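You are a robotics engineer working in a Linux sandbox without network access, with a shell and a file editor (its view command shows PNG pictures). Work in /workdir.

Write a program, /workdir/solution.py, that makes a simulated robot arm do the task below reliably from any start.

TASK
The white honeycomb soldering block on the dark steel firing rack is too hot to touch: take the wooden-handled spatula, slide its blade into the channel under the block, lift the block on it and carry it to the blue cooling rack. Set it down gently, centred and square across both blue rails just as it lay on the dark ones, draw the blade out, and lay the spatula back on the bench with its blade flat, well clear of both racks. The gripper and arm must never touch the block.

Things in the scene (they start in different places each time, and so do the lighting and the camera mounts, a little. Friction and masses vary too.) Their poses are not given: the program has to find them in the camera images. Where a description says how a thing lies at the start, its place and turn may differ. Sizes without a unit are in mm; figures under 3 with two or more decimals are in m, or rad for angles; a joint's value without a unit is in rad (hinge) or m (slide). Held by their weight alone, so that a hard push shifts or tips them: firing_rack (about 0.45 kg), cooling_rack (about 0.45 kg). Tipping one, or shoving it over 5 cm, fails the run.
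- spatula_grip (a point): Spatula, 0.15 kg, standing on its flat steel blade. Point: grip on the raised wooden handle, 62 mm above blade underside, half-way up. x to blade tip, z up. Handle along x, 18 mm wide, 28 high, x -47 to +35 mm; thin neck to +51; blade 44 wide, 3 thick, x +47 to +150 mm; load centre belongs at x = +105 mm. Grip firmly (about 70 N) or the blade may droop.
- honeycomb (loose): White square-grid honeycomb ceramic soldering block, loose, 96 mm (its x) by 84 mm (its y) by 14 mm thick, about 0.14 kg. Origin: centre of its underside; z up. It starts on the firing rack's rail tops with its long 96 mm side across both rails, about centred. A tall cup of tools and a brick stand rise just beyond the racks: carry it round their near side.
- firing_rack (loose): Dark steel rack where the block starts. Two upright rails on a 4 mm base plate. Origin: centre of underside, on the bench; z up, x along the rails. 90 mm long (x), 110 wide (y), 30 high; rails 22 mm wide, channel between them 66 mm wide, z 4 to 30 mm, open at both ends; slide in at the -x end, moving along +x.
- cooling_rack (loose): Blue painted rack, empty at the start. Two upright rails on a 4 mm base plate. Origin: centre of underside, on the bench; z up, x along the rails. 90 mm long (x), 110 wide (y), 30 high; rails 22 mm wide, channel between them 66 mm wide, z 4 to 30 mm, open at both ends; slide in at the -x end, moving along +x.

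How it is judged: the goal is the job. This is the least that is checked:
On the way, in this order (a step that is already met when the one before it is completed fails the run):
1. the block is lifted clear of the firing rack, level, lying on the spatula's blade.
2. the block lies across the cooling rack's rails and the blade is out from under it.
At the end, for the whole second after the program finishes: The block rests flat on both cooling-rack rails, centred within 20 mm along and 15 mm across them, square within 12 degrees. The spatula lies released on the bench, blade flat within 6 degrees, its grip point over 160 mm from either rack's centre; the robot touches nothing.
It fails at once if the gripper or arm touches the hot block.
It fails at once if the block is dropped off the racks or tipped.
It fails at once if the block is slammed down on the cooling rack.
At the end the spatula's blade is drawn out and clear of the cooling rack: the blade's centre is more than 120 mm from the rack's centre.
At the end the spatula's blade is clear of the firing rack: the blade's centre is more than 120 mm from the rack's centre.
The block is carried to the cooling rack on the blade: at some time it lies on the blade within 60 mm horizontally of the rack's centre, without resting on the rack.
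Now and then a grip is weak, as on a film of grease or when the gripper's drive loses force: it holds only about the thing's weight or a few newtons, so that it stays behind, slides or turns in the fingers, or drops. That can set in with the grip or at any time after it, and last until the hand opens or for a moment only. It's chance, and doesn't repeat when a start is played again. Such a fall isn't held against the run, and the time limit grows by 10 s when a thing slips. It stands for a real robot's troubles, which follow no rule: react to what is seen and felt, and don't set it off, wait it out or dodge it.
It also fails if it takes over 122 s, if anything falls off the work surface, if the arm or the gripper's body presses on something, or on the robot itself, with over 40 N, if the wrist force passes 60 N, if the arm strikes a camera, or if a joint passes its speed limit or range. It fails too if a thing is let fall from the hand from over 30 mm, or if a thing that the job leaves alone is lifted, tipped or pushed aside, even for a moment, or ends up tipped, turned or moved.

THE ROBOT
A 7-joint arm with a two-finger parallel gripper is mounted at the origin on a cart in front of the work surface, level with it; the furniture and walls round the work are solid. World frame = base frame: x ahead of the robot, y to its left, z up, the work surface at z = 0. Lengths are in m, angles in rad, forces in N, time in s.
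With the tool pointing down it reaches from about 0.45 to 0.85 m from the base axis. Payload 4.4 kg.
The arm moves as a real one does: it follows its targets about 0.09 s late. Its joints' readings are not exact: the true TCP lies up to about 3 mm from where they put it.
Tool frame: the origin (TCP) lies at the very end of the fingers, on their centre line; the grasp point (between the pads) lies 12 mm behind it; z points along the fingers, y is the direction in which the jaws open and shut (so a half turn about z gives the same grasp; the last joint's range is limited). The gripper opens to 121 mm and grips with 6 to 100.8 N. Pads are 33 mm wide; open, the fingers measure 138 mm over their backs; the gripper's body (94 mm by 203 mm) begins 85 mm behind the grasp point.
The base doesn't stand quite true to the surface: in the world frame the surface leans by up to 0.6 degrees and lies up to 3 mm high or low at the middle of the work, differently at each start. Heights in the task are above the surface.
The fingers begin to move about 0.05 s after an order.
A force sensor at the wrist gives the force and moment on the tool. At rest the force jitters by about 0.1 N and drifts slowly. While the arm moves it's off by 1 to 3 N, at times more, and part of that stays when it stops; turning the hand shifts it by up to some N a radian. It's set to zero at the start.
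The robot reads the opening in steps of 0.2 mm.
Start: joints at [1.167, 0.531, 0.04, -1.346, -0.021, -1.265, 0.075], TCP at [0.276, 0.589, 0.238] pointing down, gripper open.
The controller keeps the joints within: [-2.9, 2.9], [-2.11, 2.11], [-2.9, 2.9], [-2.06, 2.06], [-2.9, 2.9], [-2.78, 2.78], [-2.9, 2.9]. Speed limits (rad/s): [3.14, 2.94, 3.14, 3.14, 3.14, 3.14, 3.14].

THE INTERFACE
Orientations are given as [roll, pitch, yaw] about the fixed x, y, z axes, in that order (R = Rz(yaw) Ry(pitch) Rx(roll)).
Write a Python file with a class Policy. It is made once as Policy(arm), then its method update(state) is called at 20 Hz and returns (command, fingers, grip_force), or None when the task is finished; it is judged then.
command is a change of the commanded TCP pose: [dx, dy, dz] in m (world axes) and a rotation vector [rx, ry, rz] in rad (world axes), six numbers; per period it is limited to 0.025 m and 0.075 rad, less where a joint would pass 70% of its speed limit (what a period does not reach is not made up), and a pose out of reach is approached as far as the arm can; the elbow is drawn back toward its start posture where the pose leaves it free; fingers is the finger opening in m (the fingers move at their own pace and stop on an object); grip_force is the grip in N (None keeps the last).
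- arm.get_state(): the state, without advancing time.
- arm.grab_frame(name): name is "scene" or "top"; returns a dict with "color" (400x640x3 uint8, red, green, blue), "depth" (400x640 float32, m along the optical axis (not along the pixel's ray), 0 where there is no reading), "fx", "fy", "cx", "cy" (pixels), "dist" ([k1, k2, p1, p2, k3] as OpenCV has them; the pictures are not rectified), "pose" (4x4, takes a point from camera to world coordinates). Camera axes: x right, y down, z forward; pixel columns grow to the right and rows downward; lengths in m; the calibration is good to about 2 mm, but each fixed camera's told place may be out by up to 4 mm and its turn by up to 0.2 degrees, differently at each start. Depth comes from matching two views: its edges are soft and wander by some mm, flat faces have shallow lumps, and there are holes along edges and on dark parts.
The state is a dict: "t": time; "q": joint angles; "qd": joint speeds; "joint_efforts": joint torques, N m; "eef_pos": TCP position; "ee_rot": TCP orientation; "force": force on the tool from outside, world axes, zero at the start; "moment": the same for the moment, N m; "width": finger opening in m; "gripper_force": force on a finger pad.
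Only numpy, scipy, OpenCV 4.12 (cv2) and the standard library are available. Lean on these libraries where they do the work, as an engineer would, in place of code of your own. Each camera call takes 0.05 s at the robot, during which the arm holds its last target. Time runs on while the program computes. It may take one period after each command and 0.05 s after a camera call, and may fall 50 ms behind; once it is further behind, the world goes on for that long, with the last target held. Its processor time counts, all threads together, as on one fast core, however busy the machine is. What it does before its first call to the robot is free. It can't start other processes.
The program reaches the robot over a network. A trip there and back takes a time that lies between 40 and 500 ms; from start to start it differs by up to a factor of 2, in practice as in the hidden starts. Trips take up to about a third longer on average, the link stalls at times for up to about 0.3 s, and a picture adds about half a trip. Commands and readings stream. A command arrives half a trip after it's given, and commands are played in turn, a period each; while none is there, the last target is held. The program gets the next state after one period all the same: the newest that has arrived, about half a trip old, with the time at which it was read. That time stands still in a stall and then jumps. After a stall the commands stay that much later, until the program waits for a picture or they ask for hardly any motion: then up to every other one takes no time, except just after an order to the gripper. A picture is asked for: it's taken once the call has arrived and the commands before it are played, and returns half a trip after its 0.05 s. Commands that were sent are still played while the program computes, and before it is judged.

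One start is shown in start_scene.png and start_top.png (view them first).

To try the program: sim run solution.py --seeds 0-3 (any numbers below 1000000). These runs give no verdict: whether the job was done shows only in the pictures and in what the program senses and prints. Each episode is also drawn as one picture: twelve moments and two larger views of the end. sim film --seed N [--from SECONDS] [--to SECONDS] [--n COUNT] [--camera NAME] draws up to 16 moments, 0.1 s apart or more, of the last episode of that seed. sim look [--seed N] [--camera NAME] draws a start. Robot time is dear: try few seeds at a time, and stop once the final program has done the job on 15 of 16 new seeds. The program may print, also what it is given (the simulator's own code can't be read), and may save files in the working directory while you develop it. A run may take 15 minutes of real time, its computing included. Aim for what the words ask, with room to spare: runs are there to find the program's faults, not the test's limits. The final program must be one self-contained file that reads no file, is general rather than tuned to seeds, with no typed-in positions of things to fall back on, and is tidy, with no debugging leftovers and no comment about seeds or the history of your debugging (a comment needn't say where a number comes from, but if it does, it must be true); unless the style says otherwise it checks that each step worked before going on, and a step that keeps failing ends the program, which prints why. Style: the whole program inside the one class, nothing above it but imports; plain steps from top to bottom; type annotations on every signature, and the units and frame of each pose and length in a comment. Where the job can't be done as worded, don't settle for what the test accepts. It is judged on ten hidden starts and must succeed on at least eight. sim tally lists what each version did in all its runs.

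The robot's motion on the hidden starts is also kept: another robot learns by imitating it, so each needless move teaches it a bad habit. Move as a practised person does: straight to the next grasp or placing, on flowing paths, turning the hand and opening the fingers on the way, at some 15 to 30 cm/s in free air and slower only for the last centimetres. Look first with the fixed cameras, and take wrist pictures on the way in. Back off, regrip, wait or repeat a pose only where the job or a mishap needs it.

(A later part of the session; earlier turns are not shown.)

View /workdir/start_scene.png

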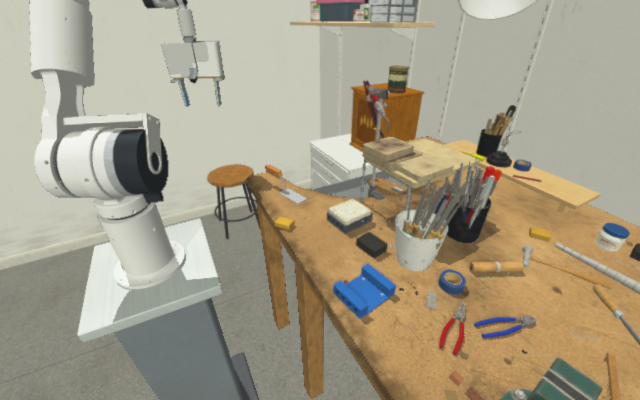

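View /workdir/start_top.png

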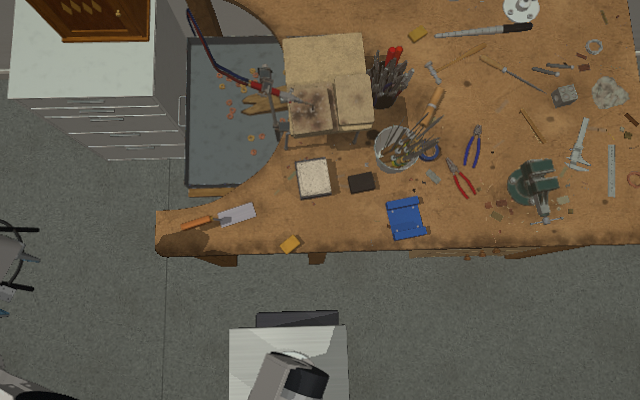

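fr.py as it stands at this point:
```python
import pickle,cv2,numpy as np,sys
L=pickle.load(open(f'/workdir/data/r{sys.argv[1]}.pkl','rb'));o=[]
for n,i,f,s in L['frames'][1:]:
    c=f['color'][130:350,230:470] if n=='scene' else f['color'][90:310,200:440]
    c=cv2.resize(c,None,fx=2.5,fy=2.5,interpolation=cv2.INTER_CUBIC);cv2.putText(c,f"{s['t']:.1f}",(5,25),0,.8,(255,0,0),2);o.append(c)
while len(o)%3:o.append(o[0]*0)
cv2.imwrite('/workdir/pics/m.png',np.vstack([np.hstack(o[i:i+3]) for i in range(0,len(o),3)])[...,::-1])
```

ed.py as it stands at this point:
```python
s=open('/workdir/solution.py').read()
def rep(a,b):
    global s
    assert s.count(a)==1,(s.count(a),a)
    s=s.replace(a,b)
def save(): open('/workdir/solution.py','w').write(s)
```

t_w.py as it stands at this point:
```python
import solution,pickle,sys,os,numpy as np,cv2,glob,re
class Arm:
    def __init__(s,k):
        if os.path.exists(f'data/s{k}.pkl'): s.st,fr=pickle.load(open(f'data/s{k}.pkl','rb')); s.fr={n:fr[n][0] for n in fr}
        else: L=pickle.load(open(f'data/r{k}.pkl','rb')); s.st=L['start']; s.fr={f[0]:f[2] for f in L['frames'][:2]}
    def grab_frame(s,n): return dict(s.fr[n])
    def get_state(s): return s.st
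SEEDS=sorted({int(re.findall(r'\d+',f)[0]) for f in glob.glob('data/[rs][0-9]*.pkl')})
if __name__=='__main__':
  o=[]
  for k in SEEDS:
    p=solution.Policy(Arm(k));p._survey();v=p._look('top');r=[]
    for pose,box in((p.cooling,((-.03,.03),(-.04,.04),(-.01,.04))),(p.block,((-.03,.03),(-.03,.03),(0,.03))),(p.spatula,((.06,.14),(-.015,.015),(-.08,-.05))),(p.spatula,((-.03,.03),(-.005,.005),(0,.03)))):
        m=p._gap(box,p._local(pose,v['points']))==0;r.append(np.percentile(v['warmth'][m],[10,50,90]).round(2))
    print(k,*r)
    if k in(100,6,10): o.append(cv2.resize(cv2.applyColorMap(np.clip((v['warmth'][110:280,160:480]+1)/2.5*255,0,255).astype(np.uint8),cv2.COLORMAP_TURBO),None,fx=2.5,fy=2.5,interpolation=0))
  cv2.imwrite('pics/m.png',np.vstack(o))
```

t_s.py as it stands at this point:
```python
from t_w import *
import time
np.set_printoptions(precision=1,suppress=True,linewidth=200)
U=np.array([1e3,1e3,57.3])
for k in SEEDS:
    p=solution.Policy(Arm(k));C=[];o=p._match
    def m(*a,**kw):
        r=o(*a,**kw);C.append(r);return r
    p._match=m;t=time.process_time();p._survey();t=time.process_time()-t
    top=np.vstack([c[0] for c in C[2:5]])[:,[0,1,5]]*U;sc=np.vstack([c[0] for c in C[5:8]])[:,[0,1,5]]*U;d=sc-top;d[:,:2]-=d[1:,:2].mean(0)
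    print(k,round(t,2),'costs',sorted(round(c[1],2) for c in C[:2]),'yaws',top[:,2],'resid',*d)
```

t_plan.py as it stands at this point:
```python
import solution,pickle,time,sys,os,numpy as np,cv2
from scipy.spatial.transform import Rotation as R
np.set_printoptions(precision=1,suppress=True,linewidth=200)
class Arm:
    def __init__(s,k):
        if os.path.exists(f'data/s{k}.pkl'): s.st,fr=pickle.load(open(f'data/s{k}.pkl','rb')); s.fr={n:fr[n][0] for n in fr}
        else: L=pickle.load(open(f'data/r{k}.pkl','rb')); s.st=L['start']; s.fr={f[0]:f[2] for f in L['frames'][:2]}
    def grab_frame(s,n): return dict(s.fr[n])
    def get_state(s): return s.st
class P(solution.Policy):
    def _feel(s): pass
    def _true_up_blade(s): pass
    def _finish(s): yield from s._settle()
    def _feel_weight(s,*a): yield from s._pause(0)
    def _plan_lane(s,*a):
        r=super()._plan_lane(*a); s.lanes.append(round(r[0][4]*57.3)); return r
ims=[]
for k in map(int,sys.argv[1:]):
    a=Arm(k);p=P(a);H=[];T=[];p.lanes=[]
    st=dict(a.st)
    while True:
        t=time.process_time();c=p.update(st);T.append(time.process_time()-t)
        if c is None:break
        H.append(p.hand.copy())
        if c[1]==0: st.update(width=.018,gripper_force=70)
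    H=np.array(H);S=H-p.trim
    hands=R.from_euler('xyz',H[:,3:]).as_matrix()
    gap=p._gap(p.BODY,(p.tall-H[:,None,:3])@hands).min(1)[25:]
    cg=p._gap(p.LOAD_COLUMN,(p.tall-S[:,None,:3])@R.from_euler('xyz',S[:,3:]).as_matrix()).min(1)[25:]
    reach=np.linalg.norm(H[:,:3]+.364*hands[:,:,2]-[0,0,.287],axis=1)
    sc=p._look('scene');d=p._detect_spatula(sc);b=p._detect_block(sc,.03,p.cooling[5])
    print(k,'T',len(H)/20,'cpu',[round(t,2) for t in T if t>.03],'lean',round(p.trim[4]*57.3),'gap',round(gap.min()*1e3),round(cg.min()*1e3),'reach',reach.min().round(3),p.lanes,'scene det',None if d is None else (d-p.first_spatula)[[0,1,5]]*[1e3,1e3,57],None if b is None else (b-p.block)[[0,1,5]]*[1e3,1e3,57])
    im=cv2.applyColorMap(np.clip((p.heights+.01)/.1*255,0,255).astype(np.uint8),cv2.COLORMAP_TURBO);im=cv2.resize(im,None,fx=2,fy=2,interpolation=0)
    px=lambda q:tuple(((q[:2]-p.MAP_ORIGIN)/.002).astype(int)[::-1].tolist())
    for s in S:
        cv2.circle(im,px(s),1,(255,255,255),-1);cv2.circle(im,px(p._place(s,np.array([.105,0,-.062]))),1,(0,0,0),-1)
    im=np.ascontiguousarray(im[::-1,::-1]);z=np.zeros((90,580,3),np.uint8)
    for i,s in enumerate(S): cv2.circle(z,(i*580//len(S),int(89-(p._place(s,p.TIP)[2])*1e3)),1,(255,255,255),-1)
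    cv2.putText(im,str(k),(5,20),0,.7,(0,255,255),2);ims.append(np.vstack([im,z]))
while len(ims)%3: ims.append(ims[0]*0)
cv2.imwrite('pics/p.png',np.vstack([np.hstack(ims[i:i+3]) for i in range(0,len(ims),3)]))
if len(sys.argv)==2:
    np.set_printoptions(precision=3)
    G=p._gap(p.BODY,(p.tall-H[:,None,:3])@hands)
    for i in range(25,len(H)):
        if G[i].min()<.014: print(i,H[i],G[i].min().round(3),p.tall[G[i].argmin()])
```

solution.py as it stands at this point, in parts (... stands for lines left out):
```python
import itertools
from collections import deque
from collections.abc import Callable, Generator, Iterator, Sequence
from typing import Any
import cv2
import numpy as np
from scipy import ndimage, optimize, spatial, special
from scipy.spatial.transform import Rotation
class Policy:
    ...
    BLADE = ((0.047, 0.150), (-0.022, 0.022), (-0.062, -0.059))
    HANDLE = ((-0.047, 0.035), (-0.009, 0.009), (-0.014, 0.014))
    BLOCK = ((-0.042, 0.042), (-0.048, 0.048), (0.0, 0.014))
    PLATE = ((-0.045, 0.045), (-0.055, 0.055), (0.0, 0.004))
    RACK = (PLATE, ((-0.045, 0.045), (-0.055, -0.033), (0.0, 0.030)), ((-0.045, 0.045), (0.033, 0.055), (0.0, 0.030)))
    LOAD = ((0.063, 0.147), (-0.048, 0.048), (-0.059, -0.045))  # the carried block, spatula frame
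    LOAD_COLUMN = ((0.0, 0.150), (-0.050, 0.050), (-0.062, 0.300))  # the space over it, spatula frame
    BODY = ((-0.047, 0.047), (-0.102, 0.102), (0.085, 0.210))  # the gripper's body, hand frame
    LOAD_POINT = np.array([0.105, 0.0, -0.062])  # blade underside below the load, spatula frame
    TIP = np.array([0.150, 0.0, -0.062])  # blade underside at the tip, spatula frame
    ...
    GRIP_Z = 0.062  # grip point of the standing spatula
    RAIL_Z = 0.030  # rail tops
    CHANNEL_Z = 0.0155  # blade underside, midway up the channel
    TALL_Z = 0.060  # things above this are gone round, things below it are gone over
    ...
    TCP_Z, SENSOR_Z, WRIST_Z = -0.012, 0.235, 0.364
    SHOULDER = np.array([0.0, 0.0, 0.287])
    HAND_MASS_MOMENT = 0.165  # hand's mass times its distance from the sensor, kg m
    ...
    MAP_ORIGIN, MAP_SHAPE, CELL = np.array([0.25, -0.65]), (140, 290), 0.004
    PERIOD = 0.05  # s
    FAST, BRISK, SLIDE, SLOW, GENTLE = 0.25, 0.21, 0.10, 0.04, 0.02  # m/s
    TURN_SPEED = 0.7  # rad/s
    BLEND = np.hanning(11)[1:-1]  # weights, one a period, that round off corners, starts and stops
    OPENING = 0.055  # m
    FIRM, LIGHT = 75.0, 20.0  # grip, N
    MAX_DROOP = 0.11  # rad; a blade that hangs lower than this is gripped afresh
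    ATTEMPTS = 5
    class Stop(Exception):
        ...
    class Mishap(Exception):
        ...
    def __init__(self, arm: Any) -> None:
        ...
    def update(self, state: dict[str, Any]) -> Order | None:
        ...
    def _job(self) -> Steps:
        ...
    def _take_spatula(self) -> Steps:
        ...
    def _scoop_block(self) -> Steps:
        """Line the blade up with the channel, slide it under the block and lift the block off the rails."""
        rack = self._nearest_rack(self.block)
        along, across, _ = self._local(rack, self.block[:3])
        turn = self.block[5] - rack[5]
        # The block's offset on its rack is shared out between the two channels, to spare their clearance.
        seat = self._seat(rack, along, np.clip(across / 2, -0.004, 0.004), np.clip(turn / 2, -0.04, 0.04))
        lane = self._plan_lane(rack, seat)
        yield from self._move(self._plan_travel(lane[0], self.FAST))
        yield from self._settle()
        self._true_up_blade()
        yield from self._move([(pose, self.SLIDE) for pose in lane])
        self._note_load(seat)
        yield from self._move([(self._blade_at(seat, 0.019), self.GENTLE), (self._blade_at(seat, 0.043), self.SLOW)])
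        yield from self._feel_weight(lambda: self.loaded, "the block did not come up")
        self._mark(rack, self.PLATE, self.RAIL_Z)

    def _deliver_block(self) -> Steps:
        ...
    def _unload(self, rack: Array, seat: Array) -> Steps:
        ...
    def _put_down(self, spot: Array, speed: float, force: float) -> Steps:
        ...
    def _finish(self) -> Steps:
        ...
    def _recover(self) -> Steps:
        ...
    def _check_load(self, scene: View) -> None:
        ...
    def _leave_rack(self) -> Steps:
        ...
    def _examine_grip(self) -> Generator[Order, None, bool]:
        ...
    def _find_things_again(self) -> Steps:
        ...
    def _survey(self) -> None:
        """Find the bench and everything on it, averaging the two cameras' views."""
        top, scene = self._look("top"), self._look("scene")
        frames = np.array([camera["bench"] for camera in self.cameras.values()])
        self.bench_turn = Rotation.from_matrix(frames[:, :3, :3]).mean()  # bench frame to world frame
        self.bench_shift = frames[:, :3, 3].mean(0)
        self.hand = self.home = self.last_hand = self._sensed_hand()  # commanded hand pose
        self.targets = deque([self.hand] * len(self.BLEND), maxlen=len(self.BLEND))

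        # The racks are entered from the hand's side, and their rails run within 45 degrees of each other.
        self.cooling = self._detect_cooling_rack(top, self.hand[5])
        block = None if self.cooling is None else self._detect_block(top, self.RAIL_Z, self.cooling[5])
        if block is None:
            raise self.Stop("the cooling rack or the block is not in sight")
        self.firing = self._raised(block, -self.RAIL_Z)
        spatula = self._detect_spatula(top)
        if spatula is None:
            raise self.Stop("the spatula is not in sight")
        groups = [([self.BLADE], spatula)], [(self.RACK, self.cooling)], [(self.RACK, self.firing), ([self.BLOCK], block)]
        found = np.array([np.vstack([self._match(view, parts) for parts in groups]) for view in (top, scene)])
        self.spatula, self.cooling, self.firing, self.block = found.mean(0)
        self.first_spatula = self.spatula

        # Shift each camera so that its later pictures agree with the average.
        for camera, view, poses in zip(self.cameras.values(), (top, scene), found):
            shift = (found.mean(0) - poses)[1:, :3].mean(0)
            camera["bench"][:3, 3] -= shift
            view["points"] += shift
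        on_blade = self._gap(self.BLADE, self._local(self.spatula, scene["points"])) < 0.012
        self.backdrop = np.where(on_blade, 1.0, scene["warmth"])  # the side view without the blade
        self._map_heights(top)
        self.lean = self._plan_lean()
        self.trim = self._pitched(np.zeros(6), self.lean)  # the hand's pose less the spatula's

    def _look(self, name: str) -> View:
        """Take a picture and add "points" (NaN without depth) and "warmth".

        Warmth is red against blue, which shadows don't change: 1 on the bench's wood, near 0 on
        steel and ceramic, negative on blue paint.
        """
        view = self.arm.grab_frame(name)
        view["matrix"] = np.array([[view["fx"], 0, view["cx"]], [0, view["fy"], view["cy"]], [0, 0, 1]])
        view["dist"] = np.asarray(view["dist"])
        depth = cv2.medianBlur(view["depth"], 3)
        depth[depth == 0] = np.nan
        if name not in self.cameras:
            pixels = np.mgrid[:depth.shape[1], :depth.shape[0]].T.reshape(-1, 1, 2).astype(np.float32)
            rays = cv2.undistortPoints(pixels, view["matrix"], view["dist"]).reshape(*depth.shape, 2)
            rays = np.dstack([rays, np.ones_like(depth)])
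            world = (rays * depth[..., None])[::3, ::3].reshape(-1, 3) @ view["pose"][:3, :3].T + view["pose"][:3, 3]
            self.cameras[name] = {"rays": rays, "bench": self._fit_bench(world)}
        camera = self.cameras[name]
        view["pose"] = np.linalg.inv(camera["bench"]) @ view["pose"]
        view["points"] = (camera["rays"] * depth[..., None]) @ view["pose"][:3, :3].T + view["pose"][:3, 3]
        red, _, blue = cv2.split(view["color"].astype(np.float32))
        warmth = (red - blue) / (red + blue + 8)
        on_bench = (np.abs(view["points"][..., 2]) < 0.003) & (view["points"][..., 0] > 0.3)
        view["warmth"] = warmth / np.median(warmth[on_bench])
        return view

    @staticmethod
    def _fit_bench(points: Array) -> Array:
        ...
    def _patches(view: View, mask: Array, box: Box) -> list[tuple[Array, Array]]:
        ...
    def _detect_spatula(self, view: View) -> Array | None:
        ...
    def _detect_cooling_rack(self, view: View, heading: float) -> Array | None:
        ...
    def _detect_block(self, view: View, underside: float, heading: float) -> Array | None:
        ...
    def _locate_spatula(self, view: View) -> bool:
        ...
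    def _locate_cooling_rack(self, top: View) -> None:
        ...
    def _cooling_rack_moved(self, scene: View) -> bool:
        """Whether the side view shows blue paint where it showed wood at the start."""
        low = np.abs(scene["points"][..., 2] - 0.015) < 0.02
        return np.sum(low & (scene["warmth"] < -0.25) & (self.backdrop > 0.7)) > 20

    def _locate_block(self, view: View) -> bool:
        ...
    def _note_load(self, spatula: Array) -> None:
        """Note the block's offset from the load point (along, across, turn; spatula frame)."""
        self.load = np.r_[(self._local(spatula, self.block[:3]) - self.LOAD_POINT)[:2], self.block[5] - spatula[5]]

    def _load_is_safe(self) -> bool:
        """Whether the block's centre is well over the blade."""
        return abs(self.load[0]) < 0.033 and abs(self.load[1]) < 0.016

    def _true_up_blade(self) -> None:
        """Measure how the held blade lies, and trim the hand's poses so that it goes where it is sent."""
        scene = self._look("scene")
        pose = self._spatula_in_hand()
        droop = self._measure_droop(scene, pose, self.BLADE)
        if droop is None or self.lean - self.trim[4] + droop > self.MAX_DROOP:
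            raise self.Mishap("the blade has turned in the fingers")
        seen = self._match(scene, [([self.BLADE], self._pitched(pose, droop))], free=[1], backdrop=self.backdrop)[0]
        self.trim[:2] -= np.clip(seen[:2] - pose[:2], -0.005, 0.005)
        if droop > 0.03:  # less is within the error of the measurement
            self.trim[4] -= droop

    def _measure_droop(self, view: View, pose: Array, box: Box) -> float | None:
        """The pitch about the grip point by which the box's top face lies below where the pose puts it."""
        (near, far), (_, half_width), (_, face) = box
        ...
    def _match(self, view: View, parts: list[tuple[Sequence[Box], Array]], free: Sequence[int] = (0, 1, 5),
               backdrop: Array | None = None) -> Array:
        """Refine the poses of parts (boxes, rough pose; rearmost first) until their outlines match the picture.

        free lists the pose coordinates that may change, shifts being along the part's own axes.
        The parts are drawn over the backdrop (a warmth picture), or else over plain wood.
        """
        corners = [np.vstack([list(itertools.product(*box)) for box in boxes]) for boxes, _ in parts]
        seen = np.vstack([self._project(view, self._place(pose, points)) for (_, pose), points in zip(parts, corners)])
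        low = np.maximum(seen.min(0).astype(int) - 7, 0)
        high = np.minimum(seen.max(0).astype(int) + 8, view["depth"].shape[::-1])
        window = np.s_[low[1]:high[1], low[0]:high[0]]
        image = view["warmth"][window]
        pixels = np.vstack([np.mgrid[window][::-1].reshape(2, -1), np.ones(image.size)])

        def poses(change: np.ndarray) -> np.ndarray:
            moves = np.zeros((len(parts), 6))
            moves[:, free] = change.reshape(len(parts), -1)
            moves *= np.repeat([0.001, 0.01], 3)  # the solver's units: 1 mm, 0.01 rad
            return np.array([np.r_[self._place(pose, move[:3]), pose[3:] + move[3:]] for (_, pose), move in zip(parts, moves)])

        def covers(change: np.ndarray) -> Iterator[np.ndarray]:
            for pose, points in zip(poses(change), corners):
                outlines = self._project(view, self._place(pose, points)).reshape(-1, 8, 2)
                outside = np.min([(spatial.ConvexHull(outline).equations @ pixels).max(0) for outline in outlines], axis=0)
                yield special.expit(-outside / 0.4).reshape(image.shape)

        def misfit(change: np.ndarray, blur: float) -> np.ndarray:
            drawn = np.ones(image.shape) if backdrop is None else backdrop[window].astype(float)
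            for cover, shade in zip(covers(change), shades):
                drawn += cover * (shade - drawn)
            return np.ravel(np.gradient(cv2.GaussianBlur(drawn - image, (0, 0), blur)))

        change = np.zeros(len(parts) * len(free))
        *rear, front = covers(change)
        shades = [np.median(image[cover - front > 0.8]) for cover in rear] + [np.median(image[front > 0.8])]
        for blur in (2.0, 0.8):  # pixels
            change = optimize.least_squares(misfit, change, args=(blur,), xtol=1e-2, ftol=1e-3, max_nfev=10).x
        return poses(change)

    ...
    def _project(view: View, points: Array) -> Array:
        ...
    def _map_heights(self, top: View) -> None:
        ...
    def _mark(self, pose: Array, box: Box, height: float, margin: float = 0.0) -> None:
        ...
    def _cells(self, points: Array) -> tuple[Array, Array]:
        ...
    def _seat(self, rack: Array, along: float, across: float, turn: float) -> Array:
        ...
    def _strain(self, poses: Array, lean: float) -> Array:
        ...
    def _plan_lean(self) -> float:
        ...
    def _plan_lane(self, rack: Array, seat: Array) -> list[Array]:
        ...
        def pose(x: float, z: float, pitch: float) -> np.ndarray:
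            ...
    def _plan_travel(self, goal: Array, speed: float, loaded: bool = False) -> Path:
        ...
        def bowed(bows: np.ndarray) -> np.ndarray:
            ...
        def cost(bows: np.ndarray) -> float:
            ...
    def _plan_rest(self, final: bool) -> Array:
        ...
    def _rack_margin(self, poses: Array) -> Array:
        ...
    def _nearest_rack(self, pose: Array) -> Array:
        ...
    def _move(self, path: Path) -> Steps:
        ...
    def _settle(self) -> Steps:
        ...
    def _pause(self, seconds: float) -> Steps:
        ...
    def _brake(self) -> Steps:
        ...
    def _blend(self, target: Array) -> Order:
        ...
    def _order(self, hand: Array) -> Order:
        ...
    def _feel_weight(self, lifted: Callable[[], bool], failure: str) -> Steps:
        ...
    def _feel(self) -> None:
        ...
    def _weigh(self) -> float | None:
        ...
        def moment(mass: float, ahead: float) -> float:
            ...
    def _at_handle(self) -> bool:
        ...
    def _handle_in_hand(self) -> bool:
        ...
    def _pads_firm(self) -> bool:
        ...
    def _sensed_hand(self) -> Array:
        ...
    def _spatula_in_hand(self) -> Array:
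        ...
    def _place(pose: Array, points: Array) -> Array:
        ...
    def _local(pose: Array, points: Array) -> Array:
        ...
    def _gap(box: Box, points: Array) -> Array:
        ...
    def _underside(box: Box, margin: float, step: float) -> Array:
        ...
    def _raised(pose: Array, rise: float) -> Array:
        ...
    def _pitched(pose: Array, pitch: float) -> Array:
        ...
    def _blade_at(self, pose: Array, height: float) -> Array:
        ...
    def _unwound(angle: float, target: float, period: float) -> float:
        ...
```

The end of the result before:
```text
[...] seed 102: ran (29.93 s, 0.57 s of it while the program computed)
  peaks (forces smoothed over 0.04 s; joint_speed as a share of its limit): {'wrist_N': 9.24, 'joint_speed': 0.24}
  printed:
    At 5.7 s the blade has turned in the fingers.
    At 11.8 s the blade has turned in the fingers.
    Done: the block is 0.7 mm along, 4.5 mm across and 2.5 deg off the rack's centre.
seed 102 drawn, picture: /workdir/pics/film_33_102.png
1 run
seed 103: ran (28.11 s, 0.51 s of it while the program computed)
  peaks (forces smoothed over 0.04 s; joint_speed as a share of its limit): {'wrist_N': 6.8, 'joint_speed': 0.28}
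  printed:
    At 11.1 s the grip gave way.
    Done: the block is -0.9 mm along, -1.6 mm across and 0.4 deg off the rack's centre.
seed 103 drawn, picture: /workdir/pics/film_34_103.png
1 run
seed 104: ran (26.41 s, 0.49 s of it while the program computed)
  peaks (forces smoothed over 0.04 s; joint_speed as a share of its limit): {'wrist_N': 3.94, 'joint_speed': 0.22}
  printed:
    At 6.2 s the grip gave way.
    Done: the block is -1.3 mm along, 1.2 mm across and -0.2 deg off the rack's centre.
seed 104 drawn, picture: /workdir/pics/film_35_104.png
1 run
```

```bash
cd /workdir; python3 lg.py 102 103 104; python3 fr.py 102
```

View /workdir/pics/g.png

View /workdir/pics/m.png

```text
102 end err [ 0.2  0.1 23.6  0.8 -0.2 -0.1] [('top', 0, 0.26), ('scene', 0, 0.63), ('scene', 95, 6.14), ('scene', 98, 6.67), ('scene', 142, 9.25), ('scene', 191, 12.18), ('scene', 194, 12.69), ('scene', 239, 15.32), ('scene', 288, 18.25), ('top', 470, 27.73), ('scene', 471, 28.15), ('top', 471, 28.52)]
103 end err [ 0.3  0.2 30.7  1.7 -0.2  0.3] [('top', 0, 0.32), ('scene', 0, 0.76), ('scene', 94, 6.2), ('scene', 201, 12.0), ('scene', 261, 15.56), ('scene', 366, 21.4), ('top', 442, 25.74), ('scene', 443, 26.24), ('top', 443, 26.68)]
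104 end err [ 1.3  0.2 53.1  4.2 -0.4  0.1] [('top', 0, 0.43), ('scene', 0, 1.1), ('scene', 107, 7.4), ('scene', 149, 10.13), ('scene', 199, 13.35), ('top', 391, 23.62), ('scene', 392, 24.29), ('top', 392, 24.92)]
```

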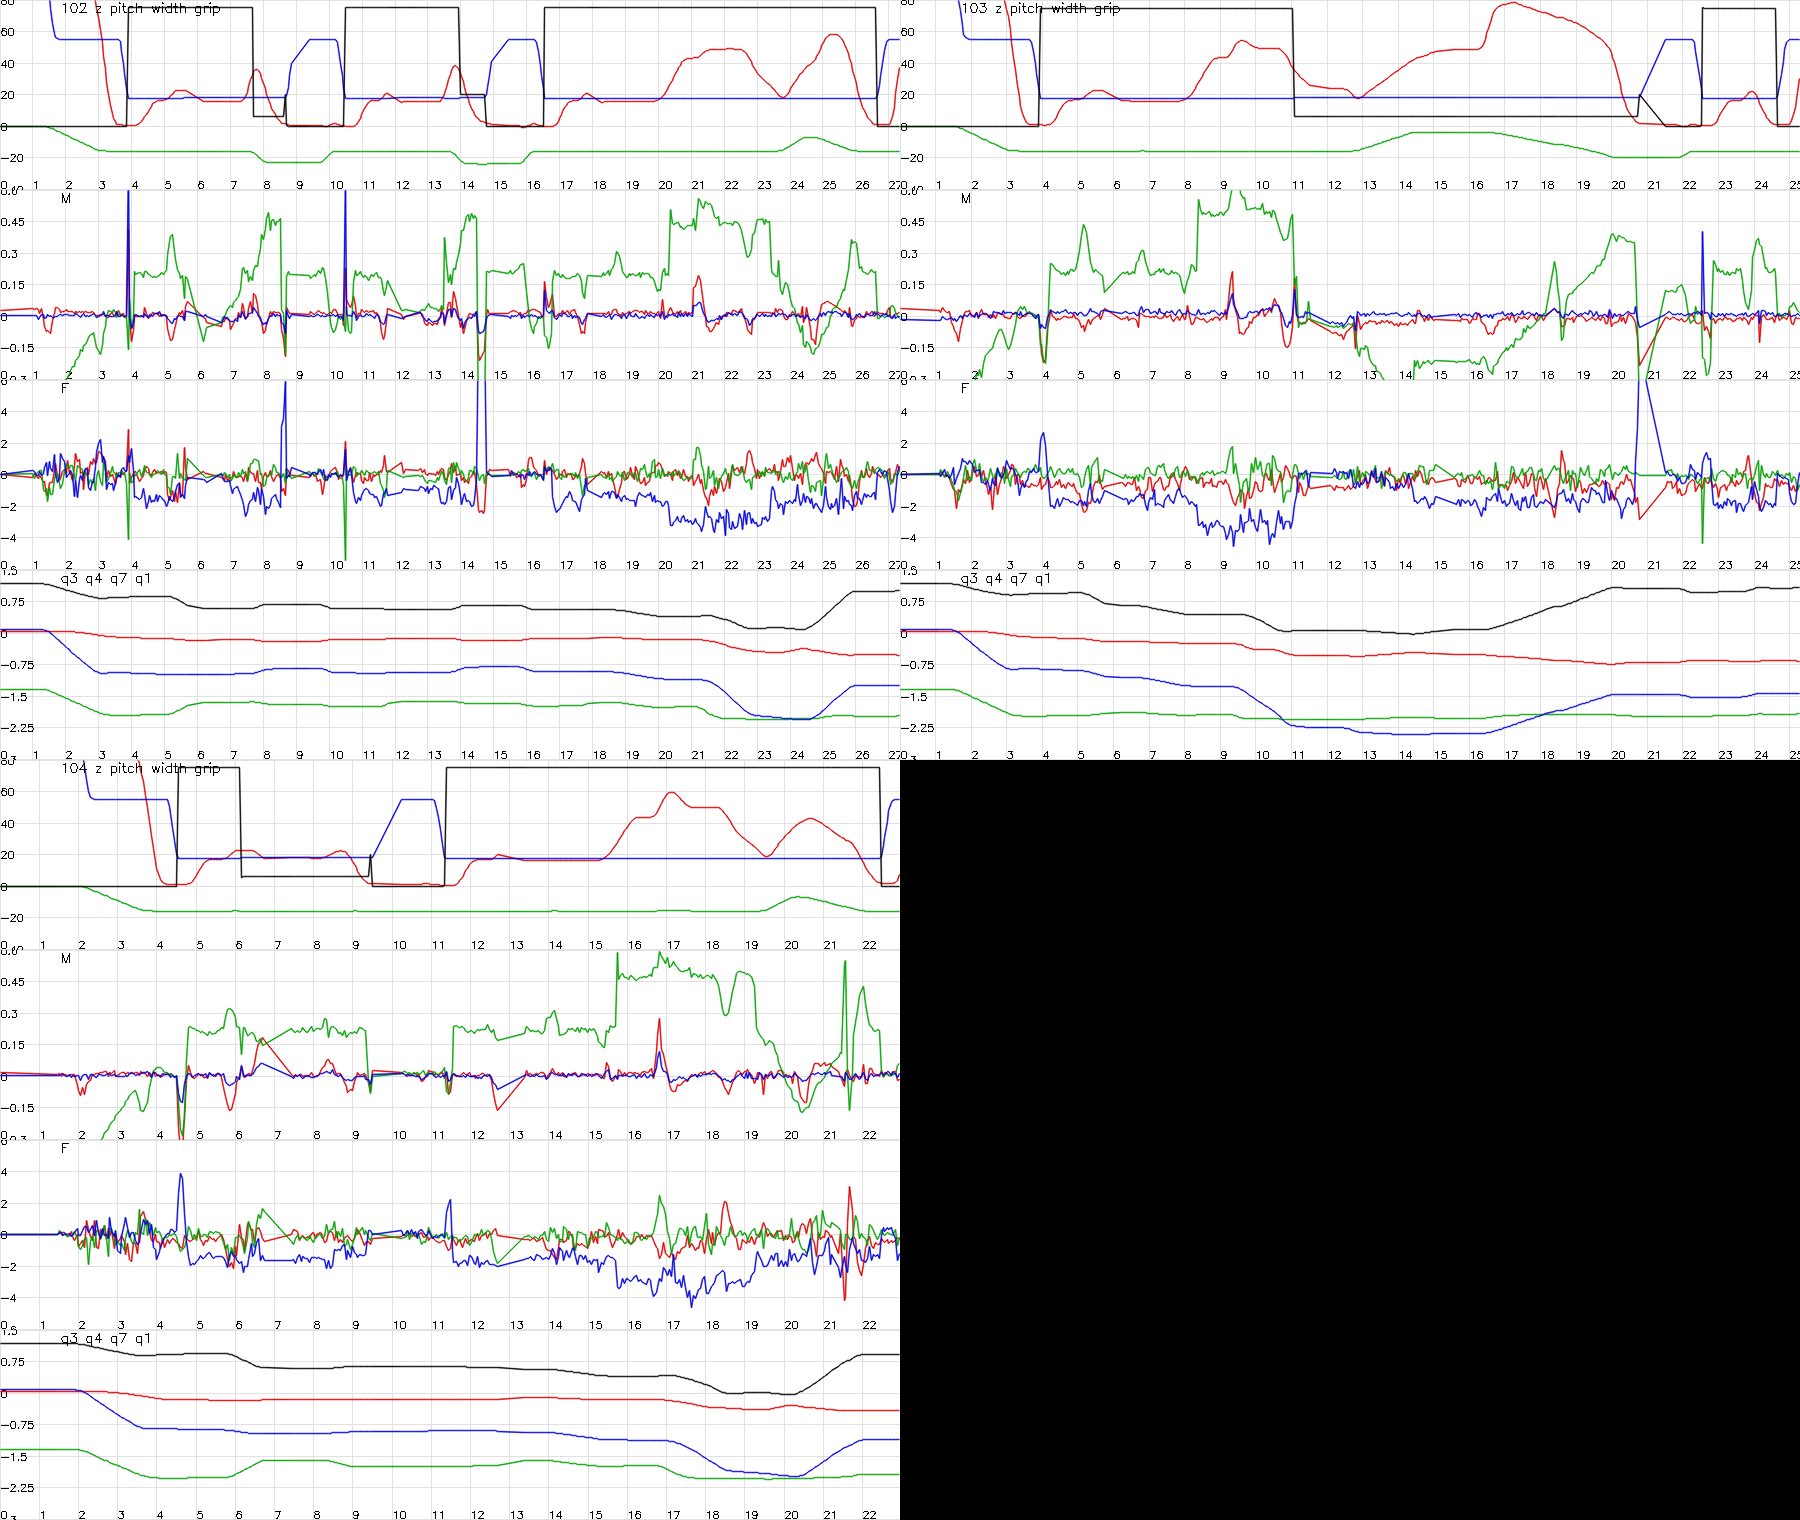

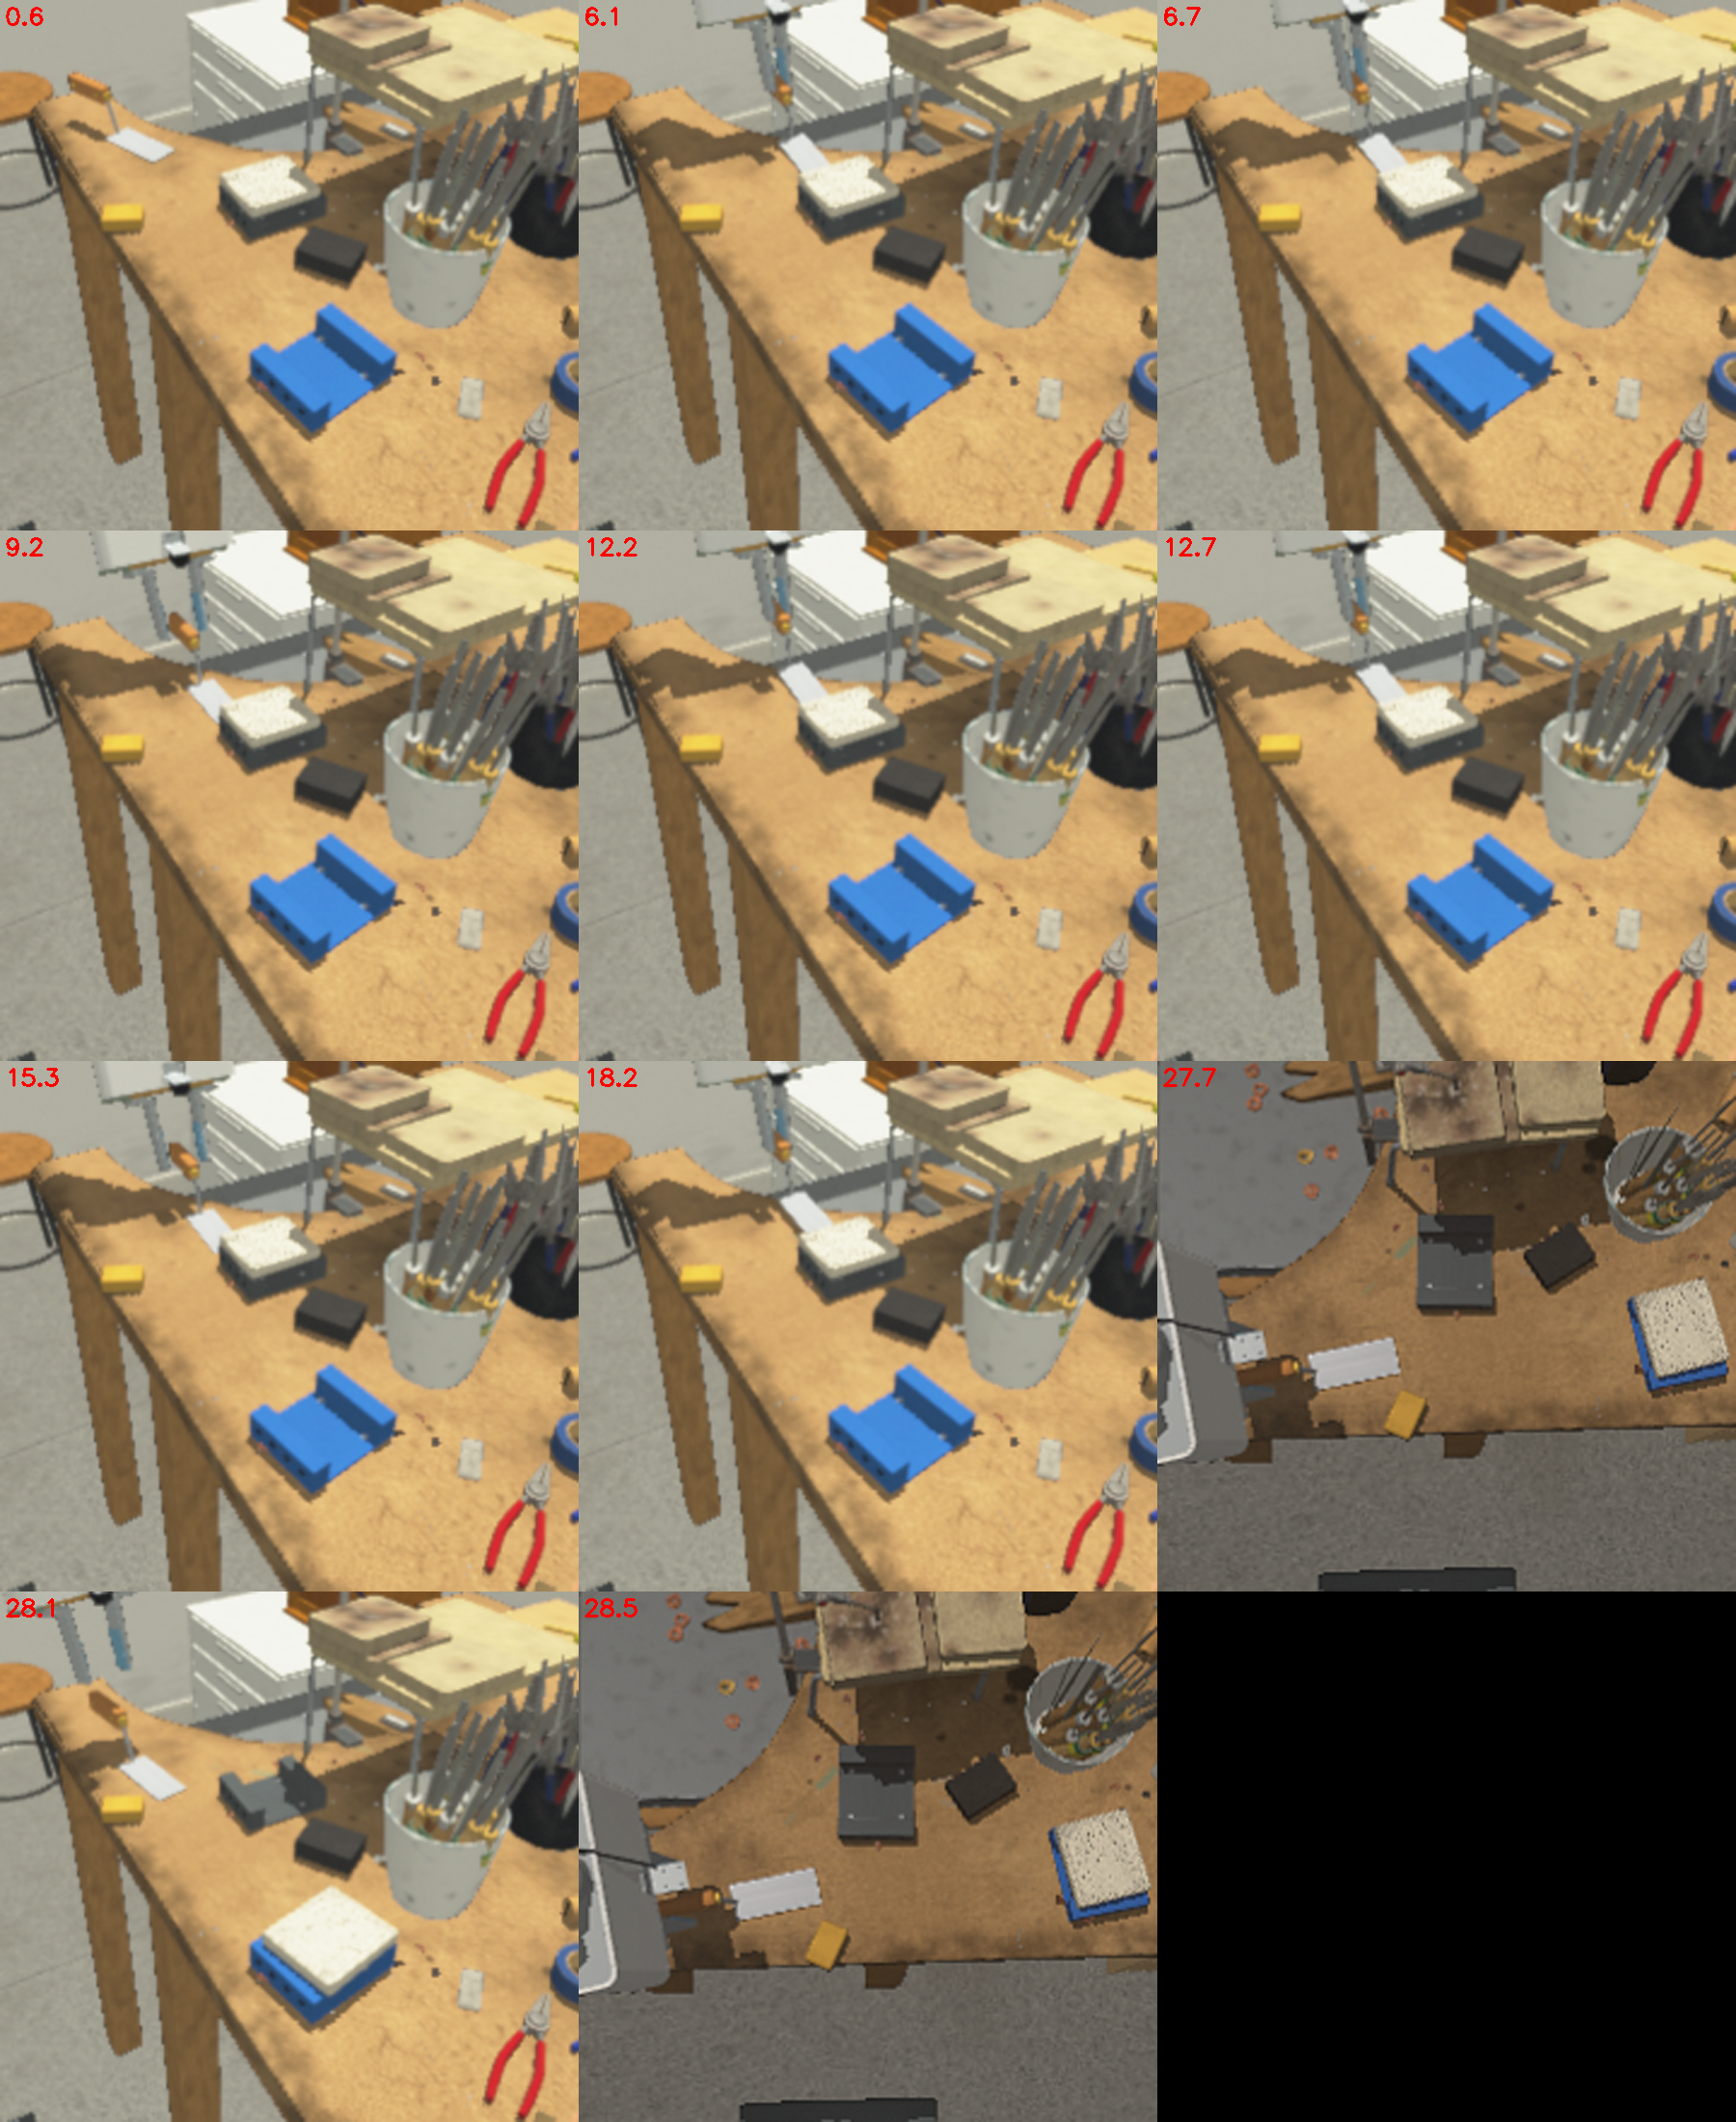

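```bash
cd /workdir; cp solution.py v2.py; python3 - <<'E'
from ed import *
rep('''        view["warmth"] = warmth / np.median(warmth[on_bench])
''','''        view["warmth"] = warmth / np.median(warmth[on_bench])
        palest = np.minimum(red, blue)
        view["tones"] = np.dstack([view["warmth"], np.clip(palest / np.median(palest[on_bench]), 1.2, 2.2) - 0.2])
''')
rep('''add "points" (NaN without depth) and "warmth".''','''add "points" (NaN without depth), "warmth" and "tones".''')
rep('''        steel and ceramic, negative on blue paint.
''','''        steel and ceramic, negative on blue paint. Tones are warmth and whiteness, the latter
        from 1 on wood and all that is darker to 2 on the block.
''')
rep('np.where(on_blade, 1.0, scene["warmth"])','np.where(on_blade[..., None], 1.0, scene["tones"])')
rep("(self.backdrop > 0.7)","(self.backdrop[..., 0] > 0.7)")
rep("(a warmth picture)","(a picture of tones)")
rep('''        image = view["warmth"][window]
        pixels = np.vstack([np.mgrid[window][::-1].reshape(2, -1), np.ones(image.size)])''','''        image = view["tones"][window]
        pixels = np.vstack([np.mgrid[window][::-1].reshape(2, -1), np.ones(image[..., 0].size)])''')
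rep("reshape(image.shape)","reshape(image.shape[:2])")
rep('''            for cover, shade in zip(covers(change), shades):
                drawn += cover * (shade - drawn)
            return np.ravel(np.gradient(cv2.GaussianBlur(drawn - image, (0, 0), blur)))''','''            for cover, tone in zip(covers(change), tones):
                drawn += cover[..., None] * (tone - drawn)
            return np.ravel(np.gradient(cv2.GaussianBlur(drawn - image, (0, 0), blur), axis=(0, 1)))''')
rep("shades = [np.median(image[cover - front > 0.8]) for cover in rear] + [np.median(image[front > 0.8])]","tones = [np.median(image[cover > 0.8], axis=0) for cover in [*(cover - front for cover in rear), front]]")
rep('''        self._true_up_blade()
''','''        yield from self._true_up_blade()
''')
rep("def _true_up_blade(self) -> None:","def _true_up_blade(self) -> Steps:")
rep('''            self.trim[4] -= droop

    def _measure''','''            self.trim[4] -= droop
            self.steady = 0
            yield from self._feel_weight(self._pads_firm, "the blade hangs loose in the fingers")

    def _measure''')
save()
E
sed -i 's/def _true_up_blade(s): pass/def _true_up_blade(s): yield from s._pause(0)/' t_plan.py
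cat > t_s.py <<'E'
from t_w import *
import time,importlib
np.set_printoptions(precision=1,suppress=True,linewidth=200)
U=np.array([1e3,1e3,57.3]);import v2
for mod in (v2,solution):
  D=[];print(mod.__name__)
  for k in SEEDS:
    p=mod.Policy(Arm(k));C=[];o=p._match
    def m(*a,**kw):
        r=o(*a,**kw);C.append(r);return r
    p._match=m;t=time.process_time();p._survey();t=time.process_time()-t
    top=np.vstack(C[:3]);sc=np.vstack(C[3:6]);d=(sc-top)[:,[0,1,5]]*U;d[:,:2]-=d[1,:2];D.append(d)
    off=[np.r_[p._local(v[2],v[3,:3])[:2],v[3,5]-v[2,5]]*U for v in(top,sc)]
    if k in (1,102,25,64,26,10,103,104): print(k,round(t,2),*off)
  D=np.array(D);print('mean',*D.mean(0));print('std',*D.std(0));print('max',*abs(D).max(0))
E
OMP_NUM_THREADS=1 python3 t_s.py
```

```text
v2
1 0.36 [-6.1 -8.1 -0.2] [-3.8  0.8 -2. ]
10 0.38 [-1.   1.4  1.7] [-0.9  0.5  1.4]
25 0.34 [-1.3  1.3 -4.9] [-1.   0.1  0.1]
26 0.34 [-2.   0.1  2.4] [-0.2 -4.1  3. ]
64 0.34 [2.7 1.  4.1] [3.7 0.3 2.1]
102 0.36 [-2.5 -5.1  3.2] [-0.6 -5.7 -0.5]
103 0.34 [-1.9  1.2  0.8] [-1.   1.8  3. ]
104 0.35 [ 3.7 -3.6  2.5] [ 6.9 -5.3 -0.2]
mean [ 0.8  1.5 -0.3] [ 0.   0.  -0.4] [ 1.1  1.4 -0.2] [ 1.4  0.8 -0.6]
std [1.5 1.7 0.2] [0.  0.  0.3] [0.8 1.4 0.7] [3.2 1.9 1.6]
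max [3.9 6.1 0.7] [0.  0.  1.3] [2.7 4.6 1.6] [9.5 5.4 4.2]
solution
1 0.47 [-2.5  2.5 -1.6] [-4.5  1.7 -1. ]
10 0.44 [0.4 1.1 1. ] [-1.4  1.   1.8]
25 0.4 [-3.2  2.5 -1.6] [-1.3  0.3 -0.1]
26 0.44 [-2.8  0.2  1.7] [-2.1 -0.2 -0.3]
64 0.47 [3.5 2.8 2.8] [2.3 0.9 2.1]
102 0.42 [-3.  -0.5  1.7] [-1.7 -4.4 -2. ]
103 0.38 [-1.7  2.6  2. ] [-2.3  2.8  3. ]
104 0.38 [ 3.9 -2.4  1.7] [ 4.7 -3.   0.5]
mean [ 1.1  2.  -0.3] [ 0.   0.  -0.4] [ 1.   1.5 -0.2] [ 0.4  2.1 -0.4]
std [1.5 1.6 0.2] [0.  0.  0.3] [0.8 1.4 0.6] [0.9 1.9 1.3]
max [4.5 6.3 0.6] [0.  0.  1.3] [2.7 4.6 1.5] [1.9 6.4 4.3]
```

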